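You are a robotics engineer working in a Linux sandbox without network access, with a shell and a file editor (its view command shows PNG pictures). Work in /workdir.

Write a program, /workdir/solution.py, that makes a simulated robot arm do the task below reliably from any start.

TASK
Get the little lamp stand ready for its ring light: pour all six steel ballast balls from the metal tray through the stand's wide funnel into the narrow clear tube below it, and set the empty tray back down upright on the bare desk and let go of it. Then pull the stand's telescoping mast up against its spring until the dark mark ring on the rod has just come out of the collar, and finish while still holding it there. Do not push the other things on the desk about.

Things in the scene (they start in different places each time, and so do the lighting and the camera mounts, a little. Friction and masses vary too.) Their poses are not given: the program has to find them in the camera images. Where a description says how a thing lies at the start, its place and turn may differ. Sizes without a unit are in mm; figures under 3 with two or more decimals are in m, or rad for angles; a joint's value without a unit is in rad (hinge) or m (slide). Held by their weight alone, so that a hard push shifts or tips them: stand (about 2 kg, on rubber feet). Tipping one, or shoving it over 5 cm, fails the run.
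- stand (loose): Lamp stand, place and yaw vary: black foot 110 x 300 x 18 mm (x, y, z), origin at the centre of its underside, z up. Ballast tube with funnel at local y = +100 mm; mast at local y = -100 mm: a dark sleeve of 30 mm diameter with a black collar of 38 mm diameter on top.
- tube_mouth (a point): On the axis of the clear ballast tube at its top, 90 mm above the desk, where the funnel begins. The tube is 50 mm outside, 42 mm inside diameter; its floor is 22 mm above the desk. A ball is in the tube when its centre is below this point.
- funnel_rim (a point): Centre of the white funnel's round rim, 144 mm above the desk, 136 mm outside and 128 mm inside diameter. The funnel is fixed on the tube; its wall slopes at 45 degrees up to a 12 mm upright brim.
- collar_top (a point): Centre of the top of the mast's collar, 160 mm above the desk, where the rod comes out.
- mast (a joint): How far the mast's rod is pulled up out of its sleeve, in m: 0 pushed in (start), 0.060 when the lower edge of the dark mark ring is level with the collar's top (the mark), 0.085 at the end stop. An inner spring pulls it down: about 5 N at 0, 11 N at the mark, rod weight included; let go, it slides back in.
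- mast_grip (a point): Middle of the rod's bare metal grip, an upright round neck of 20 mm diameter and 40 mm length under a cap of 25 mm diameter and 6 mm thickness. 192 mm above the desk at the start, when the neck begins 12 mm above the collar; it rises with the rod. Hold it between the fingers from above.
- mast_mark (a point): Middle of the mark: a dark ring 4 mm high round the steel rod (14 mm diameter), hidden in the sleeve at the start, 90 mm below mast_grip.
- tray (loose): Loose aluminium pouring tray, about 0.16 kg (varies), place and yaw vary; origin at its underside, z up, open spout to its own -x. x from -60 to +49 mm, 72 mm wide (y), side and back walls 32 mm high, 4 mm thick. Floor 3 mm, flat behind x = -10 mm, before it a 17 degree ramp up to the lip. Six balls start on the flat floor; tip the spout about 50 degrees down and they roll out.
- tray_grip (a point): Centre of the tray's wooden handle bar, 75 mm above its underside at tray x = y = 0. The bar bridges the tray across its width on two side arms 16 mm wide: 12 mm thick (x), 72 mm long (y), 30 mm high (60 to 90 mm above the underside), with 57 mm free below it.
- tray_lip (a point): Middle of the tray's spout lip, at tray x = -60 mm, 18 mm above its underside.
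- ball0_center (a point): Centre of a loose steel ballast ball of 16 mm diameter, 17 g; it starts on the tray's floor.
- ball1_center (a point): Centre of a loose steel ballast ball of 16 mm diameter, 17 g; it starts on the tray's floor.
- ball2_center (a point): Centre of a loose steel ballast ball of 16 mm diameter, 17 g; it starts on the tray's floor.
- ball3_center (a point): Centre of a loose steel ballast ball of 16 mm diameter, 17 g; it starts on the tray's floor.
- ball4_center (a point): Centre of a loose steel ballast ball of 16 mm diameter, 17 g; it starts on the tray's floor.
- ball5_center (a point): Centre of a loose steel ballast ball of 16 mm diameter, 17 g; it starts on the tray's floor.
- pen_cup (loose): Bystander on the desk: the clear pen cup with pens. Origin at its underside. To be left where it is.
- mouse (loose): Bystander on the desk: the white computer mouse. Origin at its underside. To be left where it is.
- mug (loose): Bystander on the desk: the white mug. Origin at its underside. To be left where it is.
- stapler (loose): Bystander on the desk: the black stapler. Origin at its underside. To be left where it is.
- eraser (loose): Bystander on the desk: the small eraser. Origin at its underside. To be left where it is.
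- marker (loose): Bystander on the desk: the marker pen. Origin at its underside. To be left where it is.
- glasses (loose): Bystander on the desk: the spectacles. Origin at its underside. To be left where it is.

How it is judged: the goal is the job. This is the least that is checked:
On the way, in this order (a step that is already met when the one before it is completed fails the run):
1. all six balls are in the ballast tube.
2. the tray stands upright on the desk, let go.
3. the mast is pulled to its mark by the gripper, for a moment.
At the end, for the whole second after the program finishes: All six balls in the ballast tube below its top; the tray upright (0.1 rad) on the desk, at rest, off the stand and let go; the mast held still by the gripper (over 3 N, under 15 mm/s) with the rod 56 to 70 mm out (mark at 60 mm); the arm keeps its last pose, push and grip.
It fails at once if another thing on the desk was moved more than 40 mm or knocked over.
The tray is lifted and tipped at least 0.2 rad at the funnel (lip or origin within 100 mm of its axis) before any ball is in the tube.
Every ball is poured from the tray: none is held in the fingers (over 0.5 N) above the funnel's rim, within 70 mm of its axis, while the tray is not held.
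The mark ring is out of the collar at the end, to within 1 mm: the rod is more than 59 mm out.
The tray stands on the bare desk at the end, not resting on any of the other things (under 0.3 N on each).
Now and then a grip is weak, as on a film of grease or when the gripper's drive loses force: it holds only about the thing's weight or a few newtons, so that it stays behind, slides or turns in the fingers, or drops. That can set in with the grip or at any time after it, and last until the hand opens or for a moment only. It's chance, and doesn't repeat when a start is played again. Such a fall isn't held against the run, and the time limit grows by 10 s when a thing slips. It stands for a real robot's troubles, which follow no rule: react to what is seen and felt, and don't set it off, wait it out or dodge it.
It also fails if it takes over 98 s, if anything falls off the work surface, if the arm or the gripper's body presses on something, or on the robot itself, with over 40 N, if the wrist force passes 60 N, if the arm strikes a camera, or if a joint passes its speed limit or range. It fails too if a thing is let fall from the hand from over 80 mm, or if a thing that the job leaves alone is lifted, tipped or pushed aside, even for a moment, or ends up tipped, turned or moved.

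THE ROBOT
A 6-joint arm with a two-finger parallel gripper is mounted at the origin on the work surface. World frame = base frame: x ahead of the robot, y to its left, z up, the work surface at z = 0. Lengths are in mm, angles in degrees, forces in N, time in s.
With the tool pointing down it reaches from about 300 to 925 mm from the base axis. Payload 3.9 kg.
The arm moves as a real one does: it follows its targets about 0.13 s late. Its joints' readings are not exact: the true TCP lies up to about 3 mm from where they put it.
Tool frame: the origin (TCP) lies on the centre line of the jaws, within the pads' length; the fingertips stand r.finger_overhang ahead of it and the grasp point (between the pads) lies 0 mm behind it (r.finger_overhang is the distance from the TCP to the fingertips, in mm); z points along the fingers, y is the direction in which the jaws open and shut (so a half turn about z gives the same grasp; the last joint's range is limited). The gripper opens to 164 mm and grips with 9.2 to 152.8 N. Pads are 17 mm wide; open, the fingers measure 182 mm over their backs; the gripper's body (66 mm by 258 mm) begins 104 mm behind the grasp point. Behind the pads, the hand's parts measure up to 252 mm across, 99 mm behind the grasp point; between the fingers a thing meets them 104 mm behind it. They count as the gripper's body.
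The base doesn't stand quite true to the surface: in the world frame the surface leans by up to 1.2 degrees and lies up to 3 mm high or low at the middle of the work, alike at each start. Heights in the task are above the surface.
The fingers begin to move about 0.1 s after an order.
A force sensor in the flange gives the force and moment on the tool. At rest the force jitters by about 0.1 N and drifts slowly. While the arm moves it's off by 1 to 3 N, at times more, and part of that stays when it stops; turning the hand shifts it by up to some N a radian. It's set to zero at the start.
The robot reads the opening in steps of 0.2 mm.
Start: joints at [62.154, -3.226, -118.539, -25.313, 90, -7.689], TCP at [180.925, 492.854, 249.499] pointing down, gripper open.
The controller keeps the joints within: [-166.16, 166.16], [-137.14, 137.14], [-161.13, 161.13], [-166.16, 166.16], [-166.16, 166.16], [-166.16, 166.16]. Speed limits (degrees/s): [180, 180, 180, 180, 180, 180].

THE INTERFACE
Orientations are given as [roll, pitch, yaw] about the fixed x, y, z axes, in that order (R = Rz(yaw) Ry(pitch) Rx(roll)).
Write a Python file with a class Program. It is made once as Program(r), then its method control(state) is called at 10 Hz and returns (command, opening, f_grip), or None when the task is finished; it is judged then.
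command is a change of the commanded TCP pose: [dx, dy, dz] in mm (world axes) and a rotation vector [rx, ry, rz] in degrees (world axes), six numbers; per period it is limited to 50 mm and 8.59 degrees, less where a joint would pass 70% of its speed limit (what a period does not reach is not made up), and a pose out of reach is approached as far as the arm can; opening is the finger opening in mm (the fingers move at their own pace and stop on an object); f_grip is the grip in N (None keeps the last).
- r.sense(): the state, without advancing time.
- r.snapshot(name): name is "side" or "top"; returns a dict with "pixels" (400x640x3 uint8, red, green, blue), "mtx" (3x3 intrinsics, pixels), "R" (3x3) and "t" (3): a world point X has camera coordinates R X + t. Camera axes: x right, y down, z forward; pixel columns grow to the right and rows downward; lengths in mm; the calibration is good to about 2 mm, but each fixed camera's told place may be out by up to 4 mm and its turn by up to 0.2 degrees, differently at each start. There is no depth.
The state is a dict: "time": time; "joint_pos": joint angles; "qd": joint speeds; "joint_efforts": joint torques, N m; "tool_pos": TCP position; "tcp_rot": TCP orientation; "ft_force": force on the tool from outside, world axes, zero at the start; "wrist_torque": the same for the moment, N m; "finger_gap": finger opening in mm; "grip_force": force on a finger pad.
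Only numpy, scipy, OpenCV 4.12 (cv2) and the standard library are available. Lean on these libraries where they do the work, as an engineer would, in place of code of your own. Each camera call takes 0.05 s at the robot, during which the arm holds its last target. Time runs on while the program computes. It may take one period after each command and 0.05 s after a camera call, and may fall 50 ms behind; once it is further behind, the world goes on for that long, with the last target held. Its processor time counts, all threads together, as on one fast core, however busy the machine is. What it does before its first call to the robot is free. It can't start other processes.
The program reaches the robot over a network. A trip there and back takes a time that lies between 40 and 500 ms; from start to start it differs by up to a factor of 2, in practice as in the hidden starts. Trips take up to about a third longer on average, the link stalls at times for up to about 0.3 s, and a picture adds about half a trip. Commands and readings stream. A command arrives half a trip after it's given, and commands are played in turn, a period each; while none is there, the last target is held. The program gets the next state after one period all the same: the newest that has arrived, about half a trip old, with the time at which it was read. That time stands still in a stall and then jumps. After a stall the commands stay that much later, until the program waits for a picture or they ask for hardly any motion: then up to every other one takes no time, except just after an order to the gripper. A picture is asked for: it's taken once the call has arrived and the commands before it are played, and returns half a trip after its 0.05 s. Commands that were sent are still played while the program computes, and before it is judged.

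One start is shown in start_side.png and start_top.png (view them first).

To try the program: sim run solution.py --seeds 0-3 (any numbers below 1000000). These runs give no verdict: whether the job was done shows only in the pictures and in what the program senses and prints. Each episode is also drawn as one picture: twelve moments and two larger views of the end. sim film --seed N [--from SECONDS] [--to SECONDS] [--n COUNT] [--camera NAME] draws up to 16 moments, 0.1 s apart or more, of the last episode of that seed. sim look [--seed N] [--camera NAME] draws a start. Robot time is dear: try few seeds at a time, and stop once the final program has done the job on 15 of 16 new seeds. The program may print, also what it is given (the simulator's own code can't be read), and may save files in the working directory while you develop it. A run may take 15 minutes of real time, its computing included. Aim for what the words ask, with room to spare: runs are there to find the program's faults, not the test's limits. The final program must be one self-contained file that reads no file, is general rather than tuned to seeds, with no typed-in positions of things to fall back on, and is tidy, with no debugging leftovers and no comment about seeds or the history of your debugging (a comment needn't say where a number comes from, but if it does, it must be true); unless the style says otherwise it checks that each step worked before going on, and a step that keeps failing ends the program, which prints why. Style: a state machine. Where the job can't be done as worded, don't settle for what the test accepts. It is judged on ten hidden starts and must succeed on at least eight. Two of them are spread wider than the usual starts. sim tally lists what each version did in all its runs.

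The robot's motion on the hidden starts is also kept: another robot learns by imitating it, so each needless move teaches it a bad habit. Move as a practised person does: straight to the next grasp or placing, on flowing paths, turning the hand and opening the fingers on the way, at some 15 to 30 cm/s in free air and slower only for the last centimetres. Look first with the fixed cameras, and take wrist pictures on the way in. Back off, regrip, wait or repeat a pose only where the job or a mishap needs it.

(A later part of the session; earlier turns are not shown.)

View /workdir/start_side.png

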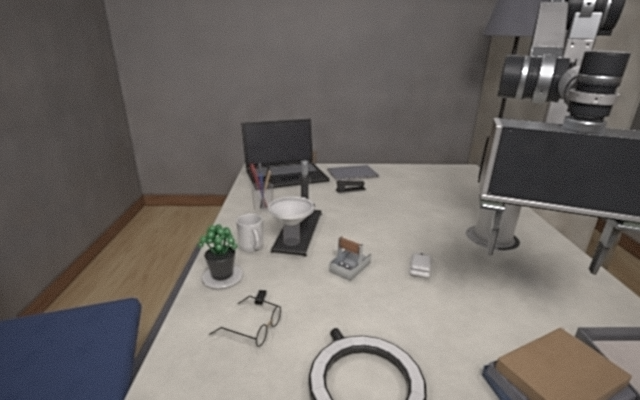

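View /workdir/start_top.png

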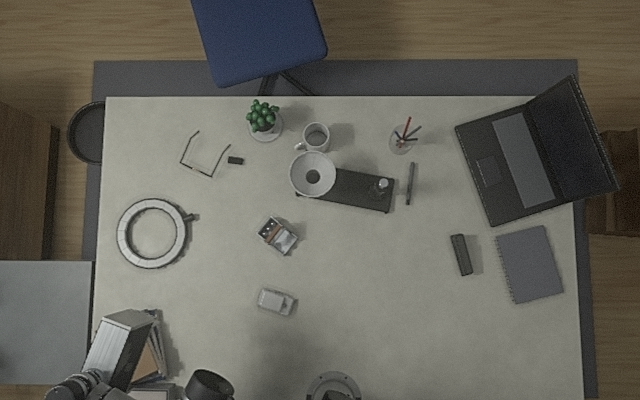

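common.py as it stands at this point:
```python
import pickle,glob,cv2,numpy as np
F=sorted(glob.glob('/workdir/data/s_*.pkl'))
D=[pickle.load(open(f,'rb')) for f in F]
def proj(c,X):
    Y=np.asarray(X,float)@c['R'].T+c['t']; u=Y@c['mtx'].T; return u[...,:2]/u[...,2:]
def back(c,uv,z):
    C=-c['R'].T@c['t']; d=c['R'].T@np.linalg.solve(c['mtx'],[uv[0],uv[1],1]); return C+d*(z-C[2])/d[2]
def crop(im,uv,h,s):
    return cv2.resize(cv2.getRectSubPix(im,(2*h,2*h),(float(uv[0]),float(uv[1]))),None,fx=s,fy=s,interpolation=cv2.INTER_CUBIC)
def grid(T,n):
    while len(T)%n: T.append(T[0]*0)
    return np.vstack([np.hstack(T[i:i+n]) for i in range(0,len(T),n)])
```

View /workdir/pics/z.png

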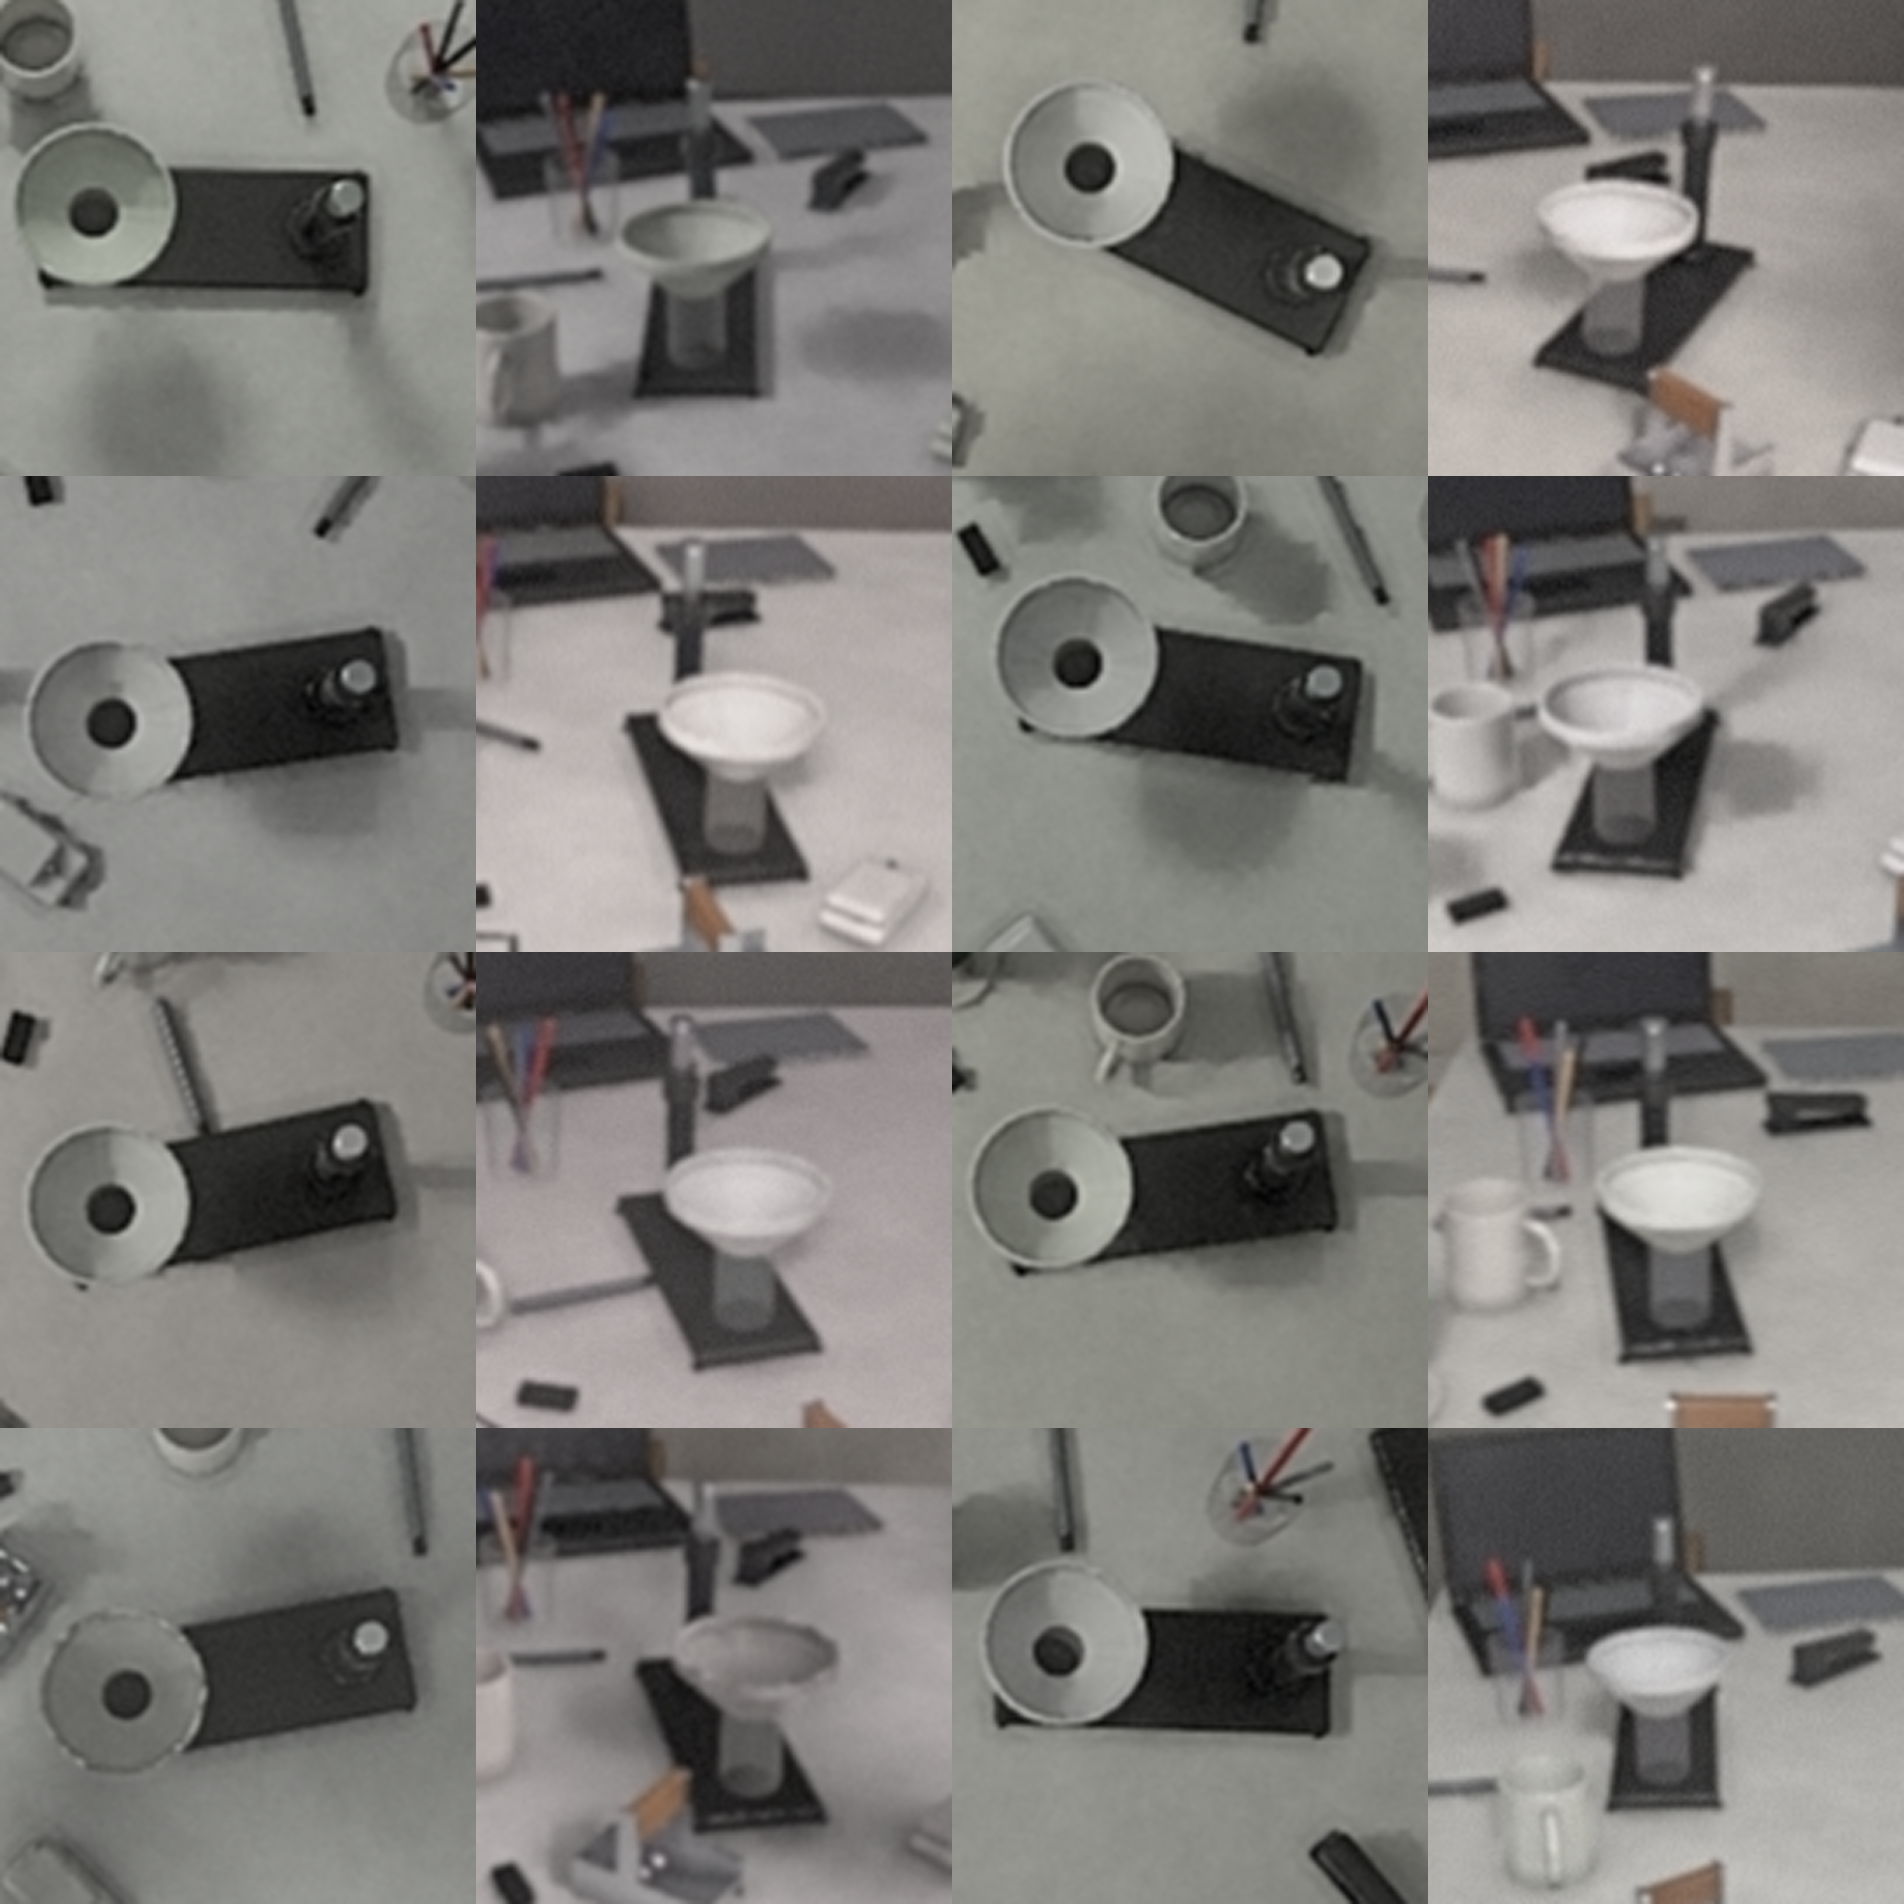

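```bash
cd /workdir; cat > vis.py <<'E'
import cv2
import numpy as np
from scipy.ndimage import map_coordinates, maximum_filter
from scipy.optimize import least_squares
from scipy.spatial.transform import Rotation

UP = np.array([0.0, 0.0, 1.0])
DESK_LEAN = np.array([0.0, 0.0])
DESK_AT_BASE = 0.0
SEARCH_X, SEARCH_Y = (230.0, 800.0), (-450.0, 560.0)

def rot_z(a):
    return Rotation.from_rotvec([0, 0, a]).as_matrix()

def desk_z(xy):
    return DESK_AT_BASE + np.asarray(xy)[..., :2] @ DESK_LEAN

DESK_ROT = Rotation.from_rotvec([DESK_LEAN[1], -DESK_LEAN[0], 0]).as_matrix()

def on_desk(pose, local):
    """World coordinates of points of a thing that stands on the desk at pose (x, y, yaw)."""
    origin = np.array([pose[0], pose[1], desk_z(pose[:2])])
    return origin + np.asarray(local, float) @ (DESK_ROT @ rot_z(pose[2])).T

def box(xs, ys, zs):
    return np.array([[x, y, z] for x in xs for y in ys for z in zs], float)

def ring(centre, radius, n):
    a = np.arange(n) * 2 * np.pi / n
    return np.asarray(centre, float) + radius * np.c_[np.cos(a), np.sin(a), 0 * a]

def lattice(xs, ys, z):
    return box(xs, ys, [z])

class View:
    """One calibrated picture."""
    def __init__(self, shot):
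        self.K, self.R, self.t = (np.asarray(shot[k], float) for k in ("mtx", "R", "t"))
        self.eye = -self.R.T @ self.t
        self.rgb = shot["pixels"].astype(np.float32)
        self.grey = self.rgb.mean(axis=2)
        soft = cv2.GaussianBlur(self.rgb, (0, 0), 0.6)
        soft *= self.grey[200:330, 220:460].mean() / np.median(soft[200:330, 220:460], axis=(0, 1))
        self.wood = (soft[..., 0] - soft[..., 2]) / (soft.sum(axis=2) + 60)
        self.warm = soft[..., 0] - soft[..., 2]

    def project(self, X):
        p = (np.asarray(X) @ self.R.T + self.t) @ self.K.T
        return p[..., :2] / p[..., 2:]

    def at(self, image, uv):
        return map_coordinates(image, [uv[..., 1], uv[..., 0]], order=1, mode="nearest")

    def sample(self, image, X):
        return self.at(image, self.project(X))

    def plan(self, image, height, step):
        x, y = np.meshgrid(np.arange(*SEARCH_X, step), np.arange(*SEARCH_Y, step), indexing="ij")
        X = np.dstack([x, y, height + desk_z(np.dstack([x, y]))])
        uv = self.project(X).astype(np.float32)
        return cv2.remap(image, uv, None, cv2.INTER_LINEAR), X

def peaks(score, X, size, count):
    i, j = np.nonzero(score == maximum_filter(score, size))
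    best = np.argsort(-score[i, j])[:count]
    return X[i[best], j[best], :2]

def inside(outline, uv, blur):
    """Soft mask of the convex hull of some image points."""
    hull = outline[cv2.convexHull(outline.astype(np.float32), returnPoints=False)[:, 0]]
    e = np.roll(hull, -1, axis=0) - hull
    n = np.c_[e[:, 1], -e[:, 0]] / np.linalg.norm(e, axis=1)[:, None]
    d = uv @ n.T - (hull * n).sum(axis=1)
    return np.prod(0.5 - 0.5 * np.tanh(d / blur), axis=-1) if len(hull) <= 4 else 0.5 - 0.5 * np.tanh(d.max(axis=-1) / blur)

# ---- stand
TUBE_MOUTH = np.array([0, 100, 90.0])
FUNNEL_RIM = np.array([0, 100, 144.0])
MAST_CAP = np.array([0, -100, 218.0])

def rough_stand(top):
    step = 3.0
    plan, X = top.plan(np.log(top.grey + 10), TUBE_MOUTH[2], step)
    r = np.hypot(*np.mgrid[-17:18, -17:18]) * step
    hole, wall = r < 17, (r > 26) & (r < 48)
    score = cv2.filter2D(plan, -1, wall / wall.sum() - hole / hole.sum())
    foot = lattice(np.linspace(-45, 45, 5), np.linspace(-140, 10, 9), 18)
    around = np.vstack([lattice([-68, 68], np.linspace(-140, 10, 9), 10), lattice(np.linspace(-45, 45, 5), [-165], 10)])
    walls = np.vstack([ring(TUBE_MOUTH + [0, 0, 12], 33, 16), ring(TUBE_MOUTH + [0, 0, 30], 52, 16)])
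    throat = ring(TUBE_MOUTH, 11, 8)
    log = np.log(top.grey + 10)
    best = (-np.inf, None)
    for xy in peaks(score, X, 15, 6):
        centre = np.r_[xy - 90 * DESK_ROT[:2, 2] + 100 * np.array([0, -1]), 0]
        funnel = np.percentile(top.sample(log, on_desk(centre, walls)), 15) - np.median(top.sample(log, on_desk(centre, throat)))
        for yaw in np.radians(np.arange(-180, 180, 3)):
            pose = np.r_[centre[:2] + [0, 100] - 100 * np.array([-np.sin(yaw), np.cos(yaw)]), yaw]
            contrast = top.sample(log, on_desk(pose, around)).mean() - top.sample(log, on_desk(pose, foot)).mean()
            if min(funnel, contrast) + contrast > best[0]:
                best = (min(funnel, contrast) + contrast, pose, min(funnel, contrast))
    return best[1], best[2]

def stand_edges(view, pose, from_above):
    """Outline points of the stand and, for each, a neighbour on the brighter side (stand frame)."""
    eye = (view.eye - on_desk(pose, [0, 0, 0])) @ (DESK_ROT @ rot_z(pose[2]))
    P, N, W = [], [], []
    for n, half, span in (([1, 0, 0], 55, 135), ([-1, 0, 0], 55, 135), ([0, 1, 0], 150, 42), ([0, -1, 0], 150, 42)):
        n = np.array(n, float)
        z = FOOT_LOW if eye @ n > half else 18
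        for s in np.arange(-span, span + 1, 6.0):
            P.append(n * half + s * np.cross(UP, n) + z * UP); N.append(n); W.append(1)
    P, N, W = np.array(P), np.array(N), np.array(W, float)
    uv = view.project(on_desk(pose, P))
    hidden = np.zeros(len(P), bool)
    for part in (np.vstack([ring(FUNNEL_RIM, 76, 16), ring(TUBE_MOUTH, 32, 8)]),
                 np.vstack([ring([0, 100, 18], 32, 8), ring(TUBE_MOUTH, 32, 8)]),
                 np.vstack([ring([0, -100, 18], 27, 8), ring(MAST_CAP, 27, 8)])):
        hidden |= inside(view.project(on_desk(pose, part)), uv, 1) > 0.3
    P, N, W = [P[~hidden]], [N[~hidden]], [W[~hidden]]
    if from_above:
        out = ring([0, 0, 0], 1, 24)
        P += [TUBE_MOUTH + 21 * out, MAST_CAP + 12.5 * out]
        N += [out, -out]
        W += [np.ones(24), np.ones(24)]
    else:
        across = np.cross(UP, eye - MAST_CAP); across /= np.linalg.norm(across)
        for sign in (1, -1):
            p = np.array([[0, -100, z] for z in np.arange(40, 140, 5.0)]) + 15 * sign * across
            free = inside(view.project(on_desk(pose, ring(FUNNEL_RIM, 78, 16))), view.project(on_desk(pose, p)), 1) < 0.3
            P.append(p[free]); N.append(np.tile(sign * across, (free.sum(), 1))); W.append(np.ones(free.sum()))
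    return np.vstack(P), np.vstack(N), np.concatenate(W)
FOOT_LOW = 2.0

def fit_stand(view, pose, from_above, dbg=None):
    pose = np.array(pose, float)
    for reach in (5.0, 3.0, 2.0):
        P, N, W = stand_edges(view, pose, from_above)
        uv = view.project(on_desk(pose, P))
        along = view.project(on_desk(pose, P + np.cross(UP, N))) - uv
        if not from_above:
            sleeve = P[:, 2] > 30
            along[sleeve] = (view.project(on_desk(pose, P + UP)) - uv)[sleeve]
        n = np.c_[along[:, 1], -along[:, 0]] / np.linalg.norm(along, axis=1)[:, None]
        n *= np.sign(((view.project(on_desk(pose, P + N)) - uv) * n).sum(axis=1))[:, None]
        s = np.arange(-reach, reach + 0.01, 0.25)
        line = uv[:, None] + s[:, None] * n[:, None]
        slope = view.at(view.grey, line + 0.75 * n[:, None]) - view.at(view.grey, line - 0.75 * n[:, None])
        peak = slope.max(axis=1)
        w = np.clip(slope - 0.7 * peak[:, None], 0, None) + 1e-9
        found = uv + n * ((w * s).sum(axis=1) / w.sum(axis=1))[:, None]
        good = peak > 12
        def misfit(p):
            return ((view.project(on_desk(p, P[good])) - found[good]) * n[good]).sum(axis=1)
        fit = least_squares(misfit, pose, loss="cauchy", f_scale=reach / 4, x_scale=[1, 1, 0.01])
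        pose = fit.x
    if dbg is not None: dbg.append((view.project(on_desk(pose, P)), found[good]))
    return pose, float((np.abs(fit.fun) < 0.8).sum() / len(P))

# ---- tray
BAR = box([-6, 6], [-36, 36], [60, 90])

def fit_bar(view, place, start, half=22):
    """Fit the outline of the wooden bar, placed by place(parameters), to the wood colour."""
    u, v = np.round(view.project(place(start, BAR).mean(axis=0))).astype(int)
    uv = np.dstack(np.meshgrid(np.arange(u - half, u + half + 1.0), np.arange(v - half, v + half + 1.0))).reshape(-1, 2)
    seen = view.at(view.warm, uv)
    seen = seen - np.median(seen)
    def misfit(p):
        m = inside(view.project(place(p, BAR)), uv, 1.1)
        return m * max(m @ seen, 0) / (m @ m + 1e-6) - seen
    fit = least_squares(misfit, start, x_scale=[1, 1, 0.03][:len(start)], max_nfev=25)
    return fit.x, 1 - 2 * fit.cost / (seen @ seen)

def rough_trays(top):
    step = 3.0
    plan, X = top.plan(np.clip(top.wood, 0, 0.12), 80, step)
    x, y = np.mgrid[-17:18, -17:18] * step
    scores = []
    yaws = np.radians(np.arange(0, 180, 15))
    for yaw in yaws:
        a, b = np.abs(x * np.cos(yaw) + y * np.sin(yaw)), np.abs(y * np.cos(yaw) - x * np.sin(yaw))
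        bar, rest = (a < 7) & (b < 35), ((a > 13) | (b > 42)) & (a < 30) & (b < 50)
        scores.append(cv2.filter2D(plan, -1, bar / bar.sum() - 2 * rest / rest.sum()))
    scores = np.array(scores)
    X[..., 2] = yaws[scores.argmax(axis=0)]
    score = scores.max(axis=0)
    i, j = np.nonzero(score == maximum_filter(score, 21))
    best = np.argsort(-score[i, j])[:3]
    return X[i[best], j[best]], score[i[best], j[best]]

def spout_cues(top, pose):
    rough = np.abs(cv2.GaussianBlur(top.grey, (0, 0), 0.7) - cv2.GaussianBlur(top.grey, (0, 0), 1.6))
    out = []
    bar = top.project(on_desk(pose, box([-9, 9], [-40, 40], [32, 90])))
    for sign in (1, -1):
        uv = top.project(on_desk(pose, lattice(sign * np.arange(10, 40, 2.0), np.arange(-24, 25, 2.0), 12)))
        uv = uv[inside(bar, uv, 1) < 0.2]
        g = top.at(top.grey, uv)
        out.append((np.median(top.at(rough, uv)) / np.median(g), np.percentile(g, 25)))
    return np.log(out[0][0] / out[1][0]), np.log(out[1][1] / out[0][1])
E
cat > t1.py <<'E'
from common import *
from vis import *
import time
T=[];S=[]
np.set_printoptions(precision=1,suppress=True,linewidth=200)
for k,d in enumerate(D):
    t0=time.time()
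    top,side=View(d['top'][0]),View(d['side'][0])
    p,q=rough_stand(top); dbg=[]
    p1,q1=fit_stand(top,p,True,dbg); p2,q2=fit_stand(side,p1,False,dbg)
    c,sc=rough_trays(top)
    b1,r1=fit_bar(top,on_desk,c[0]); b2,r2=fit_bar(side,on_desk,b1)
    cu=spout_cues(top,b1)
    g=np.array([1,1,57.3])
    print(k,p1*g,(p2-p1)*g,'%.2f %.2f %.2f'%(q,q1,q2),'|',b1*g,(b2-b1)*g,'%.2f %.2f'%(r1,r2),(sc*100),'%.2f %.2f'%cu,'%.2f'%(time.time()-t0))
    if sum(cu)<0: b1[2]+=np.pi
    uv=top.project(on_desk(b1,[0,0,40])); im=crop(d['top'][0]['pixels'][...,::-1].copy(),uv,30,4)
    f=lambda X:tuple(np.round((top.project(on_desk(b1,X))-uv+30)*4).astype(int))
    for a,b in [((-60,-36,32),(49,-36,32)),((49,-36,32),(49,36,32)),((49,36,32),(-60,36,32))]: cv2.line(im,f(a),f(b),(0,255,0))
    T.append(im)
    if k<6:
      for v,n,(m,fo),pp in zip((top,side),('top','side'),dbg,(p1,p2)):
        uv=v.project(on_desk(pp,[0,0,60])); im=crop(d[n][0]['pixels'][...,::-1].copy(),uv,60,4)
        for x in m: cv2.circle(im,tuple(np.round((x-uv+60)*4-.5).astype(int)),1,(0,255,0))
        for x in fo: cv2.circle(im,tuple(np.round((x-uv+60)*4-.5).astype(int)),0,(0,0,255))
        S.append(im)
cv2.imwrite('pics/z.png',grid(T,8));cv2.imwrite('pics/z2.png',grid(S,4))
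E
python3 t1.py
```

View /workdir/pics/z.png

View /workdir/pics/z2.png

```text
0 [593.6 -59.7  -2.7] [  1.2 -11.5   1.4] 0.79 0.81 0.63 | [368.3 338.9  86.8] [ -0.2 -19.2   1.5] 0.90 0.87 [7.3 2.2 0.7] 2.07 0.52 0.36
1 [483.2 -47.2 -26.6] [-2.7 -4.9  0.1] 0.78 0.97 0.70 | [480.8 240.2  41.9] [ -0.8 -11.7 -10.9] 0.84 0.88 [7.8 3.1 1. ] 1.96 0.69 0.21
2 [502.7  18.2   9.4] [-1.9 -0.6  0.5] 0.90 0.97 0.65 | [521.4 321.2  19.6] [  3.3 -18.   -6.9] 0.86 0.76 [7.4 3.4 0.8] 1.88 0.73 0.21
3 [588.4   2.5 -10.1] [-0.3 -4.5  2.6] 0.89 0.90 0.63 | [389.3 324.6  19.5] [  3.5 -21.9  -7.2] 0.71 0.75 [5.3 2.2 0.7] -2.33 -0.96 0.23
4 [533.8   4.2  13. ] [ 3.3 -1.6  0.8] 0.83 0.93 0.68 | [470.6 358.3  30. ] [  5.1 -11.7  -9. ] 0.85 0.84 [6.  3.  0.6] -1.95 -0.85 0.21
5 [631.6   3.1   9.4] [-3.  -5.1  0.3] 0.92 0.95 0.65 | [ 780.6 -210.3   56.5] [0. 0. 0.] 0.71 -0.00 [5.2 5.1 0.6] 0.01 -0.17 0.21
6 [528.1   3.1  11.5] [-1.9 -4.1 -0.1] 0.67 0.98 0.62 | [591.2 236.6 147.6] [ -6.8 -12.9   6.8] 0.85 0.87 [4.9 4.7 1.5] -1.95 -0.48 0.21
7 [ 619.6 -196.    -0.5] [ 1.9 -2.9  1.4] 0.88 0.86 0.66 | [ 796.7 -289.4   55.3] [0. 0. 0.] 0.72 -0.00 [5.9 5.4 1. ] -0.57 -0.40 0.22
8 [ 497.7 -115.9    7.9] [ -4.5 -12.5   0.2] 0.83 0.95 0.64 | [454.2 255.1 142.3] [-15.  -30.5   6.7] 0.68 0.48 [4.9 4.9 0.8] -2.12 -0.52 0.20
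9 [ 448.3 -183.5   16.6] [-1.7  2.9  0.6] 0.90 0.87 0.69 | [601.5 217.3 153.8] [-10.  -13.1   4.9] 0.68 0.75 [5.  2.7 0.8] -1.81 -0.42 0.21
10 [ 590.4 -141.5  -17.7] [1.1 4.5 0.3] 0.71 0.99 0.67 | [ 741.4 -253.9   46.5] [0. 0. 0.] 0.73 0.00 [6.4 4.6 0.8] -0.06 -0.34 0.21
11 [ 534.8 -138.3  -42.8] [ 7.9 -6.8  0. ] 0.95 0.84 0.65 | [543.5 327.6  22.1] [ 11.8 -21.8  -6.1] 0.86 0.78 [7.7 3.  0.9] -2.43 -0.76 0.21
12 [480.1 -63.7   1.9] [  0.4 -11.2   0.5] 0.91 0.93 0.67 | [489.1 325.2  25.6] [  3.4 -19.3  -6.5] 0.81 0.85 [7.5 2.8 1. ] 2.08 1.70 0.20
13 [540.  -70.4 -34.5] [-3.5 -8.5  0.2] 0.65 1.00 0.62 | [429.3 379.3 130.1] [-14.6 -25.5   8.9] 0.82 0.68 [5.  2.5 0.5] -2.04 -0.31 0.21
14 [ 527.4 -195.6   -4.9] [ 4.4 -8.5  0.7] 0.95 0.86 0.67 | [383.2 353.2 159.4] [ -9.5 -57.7   6.2] 0.79 0.47 [5.6 4.9 0.7] 1.60 0.34 0.22
15 [ 578.  -133.5  -27.3] [-1.3 -2.9  0.5] 0.56 0.93 0.72 | [454.8 237.8  19.4] [  0.8 -15.5  -7.6] 0.87 0.86 [4.4 2.8 0.7] -1.75 -0.36 0.22
16 [ 421.  -157.3   -5.7] [  3.1 -11.8   0.5] 0.88 0.85 0.65 | [518.8 312.1  15.1] [  6.4 -22.   -5. ] 0.86 0.81 [8.  5.2 0.8] -2.49 -0.71 0.25
17 [542.4 -96.9  -4.6] [  5.7 -16.8   0.4] 0.56 0.96 0.63 | [ 741.6 -260.8   86.4] [  22.9 -137.2  -70. ] 0.80 0.49 [4.2 3.9 0.7] -1.47 -0.45 0.25
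18 [516.2  21.4   3. ] [-1.9 -2.   0.5] 0.87 0.96 0.66 | [ 720.3 -245.8   31.7] [0. 0. 0.] 0.50 -0.00 [5.  4.9 0.7] 0.96 0.23 0.25
19 [ 556.8 -105.1  -16.3] [  3.7 -12.1   0.1] 0.72 0.95 0.68 | [ 695.3 -259.9   45.4] [0. 0. 0.] 0.75 0.00 [5.6 4.1 0.6] -0.58 -0.43 0.24
20 [ 615.3 -102.8    0.9] [ 3.2 -4.1  1.2] 0.86 0.95 0.61 | [452.2 171.3  15.9] [  6.4 -26.2  -6.1] 0.71 0.67 [4.9 2.6 1. ] 2.00 0.70 0.20
21 [517.2 -17.9   0.4] [-5.7 -7.1 -1.4] 0.51 0.95 0.46 | [564.7 234.4  30.3] [ -3.7 -15.8  -7.3] 0.86 0.84 [4.7 2.7 0.6] -1.73 -0.62 0.34
22 [541.1 -23.1   4.3] [-1.6 -5.4  0.2] 1.01 0.98 0.70 | [ 746.1 -246.1   29.3] [  3.5 -94.9 -16.5] 0.41 0.39 [5.6 5.5 0.7] 1.03 0.32 0.36
23 [ 532.8 -144.6  -39.9] [ 1.  -3.6  0.5] 0.89 0.96 0.64 | [550.4 337.8  91.9] [-5.8 -5.9  1.8] 0.46 0.82 [5.2 4.2 1.1] 2.04 1.48 0.23
24 [612.2  25.5  15.8] [  3.2 -17.9   0.6] 0.77 0.96 0.70 | [478.5 264.   75.2] [  3.2 -17.6   3.3] 0.59 0.87 [7.1 4.4 0.7] 1.46 1.50 0.22
25 [565.8 -70.   21.8] [-0.3 -5.7  0.1] 0.55 0.87 0.69 | [383.3 302.4 118. ] [ -5.7 -11.5   8.4] 0.80 0.82 [4.9 4.4 2.2] -1.91 -0.32 0.21
26 [ 439.5 -135.6   13.2] [ 5.6 -6.9  0.9] 0.69 0.87 0.72 | [583.6 231.7   4.3] [  8.5 -36.3   4.2] 0.85 0.55 [5.7 2.3 2.1] -1.67 -0.50 0.21
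27 [564.6 -31.9  -3.8] [-6.4  1.4 -0.1] 0.90 0.99 0.70 | [506.7 310.4   5.2] [ -7.3 -30.7  -0.5] 0.80 0.49 [6.2 2.6 0.8] -2.09 -0.28 0.21
28 [ 474.2 -102.8  -13.8] [ 1.5 -6.7  0.1] 0.79 0.96 0.67 | [531.1 335.4  -6. ] [ -3.1 -51.5  -2.8] 0.59 0.38 [5.6 2.7 0.8] -1.26 -0.40 0.22
29 [549.1  33.1 -20.9] [-0.5 -1.2 -0. ] 0.92 0.95 0.68 | [396.9 337.2  89.1] [-3.1 -3.7  6.5] 0.92 0.91 [8.2 4.9 1.7] -3.00 -0.58 0.22
30 [609.6  38.1  13.1] [  6.4 -11.2   0.5] 0.65 0.95 0.63 | [553.3 295.9  80.6] [  6.8 -10.1  -0.2] 0.90 0.93 [6.8 2.1 2.1] 1.33 0.63 0.21
31 [513.9 -81.   -3.8] [ -8.2 -12.1  -0. ] 0.89 0.96 0.60 | [520.7 311.   53.8] [ -6.8 -15.7  -9.4] 0.83 0.87 [5.6 5.5 0.9] 2.16 1.31 0.22
```

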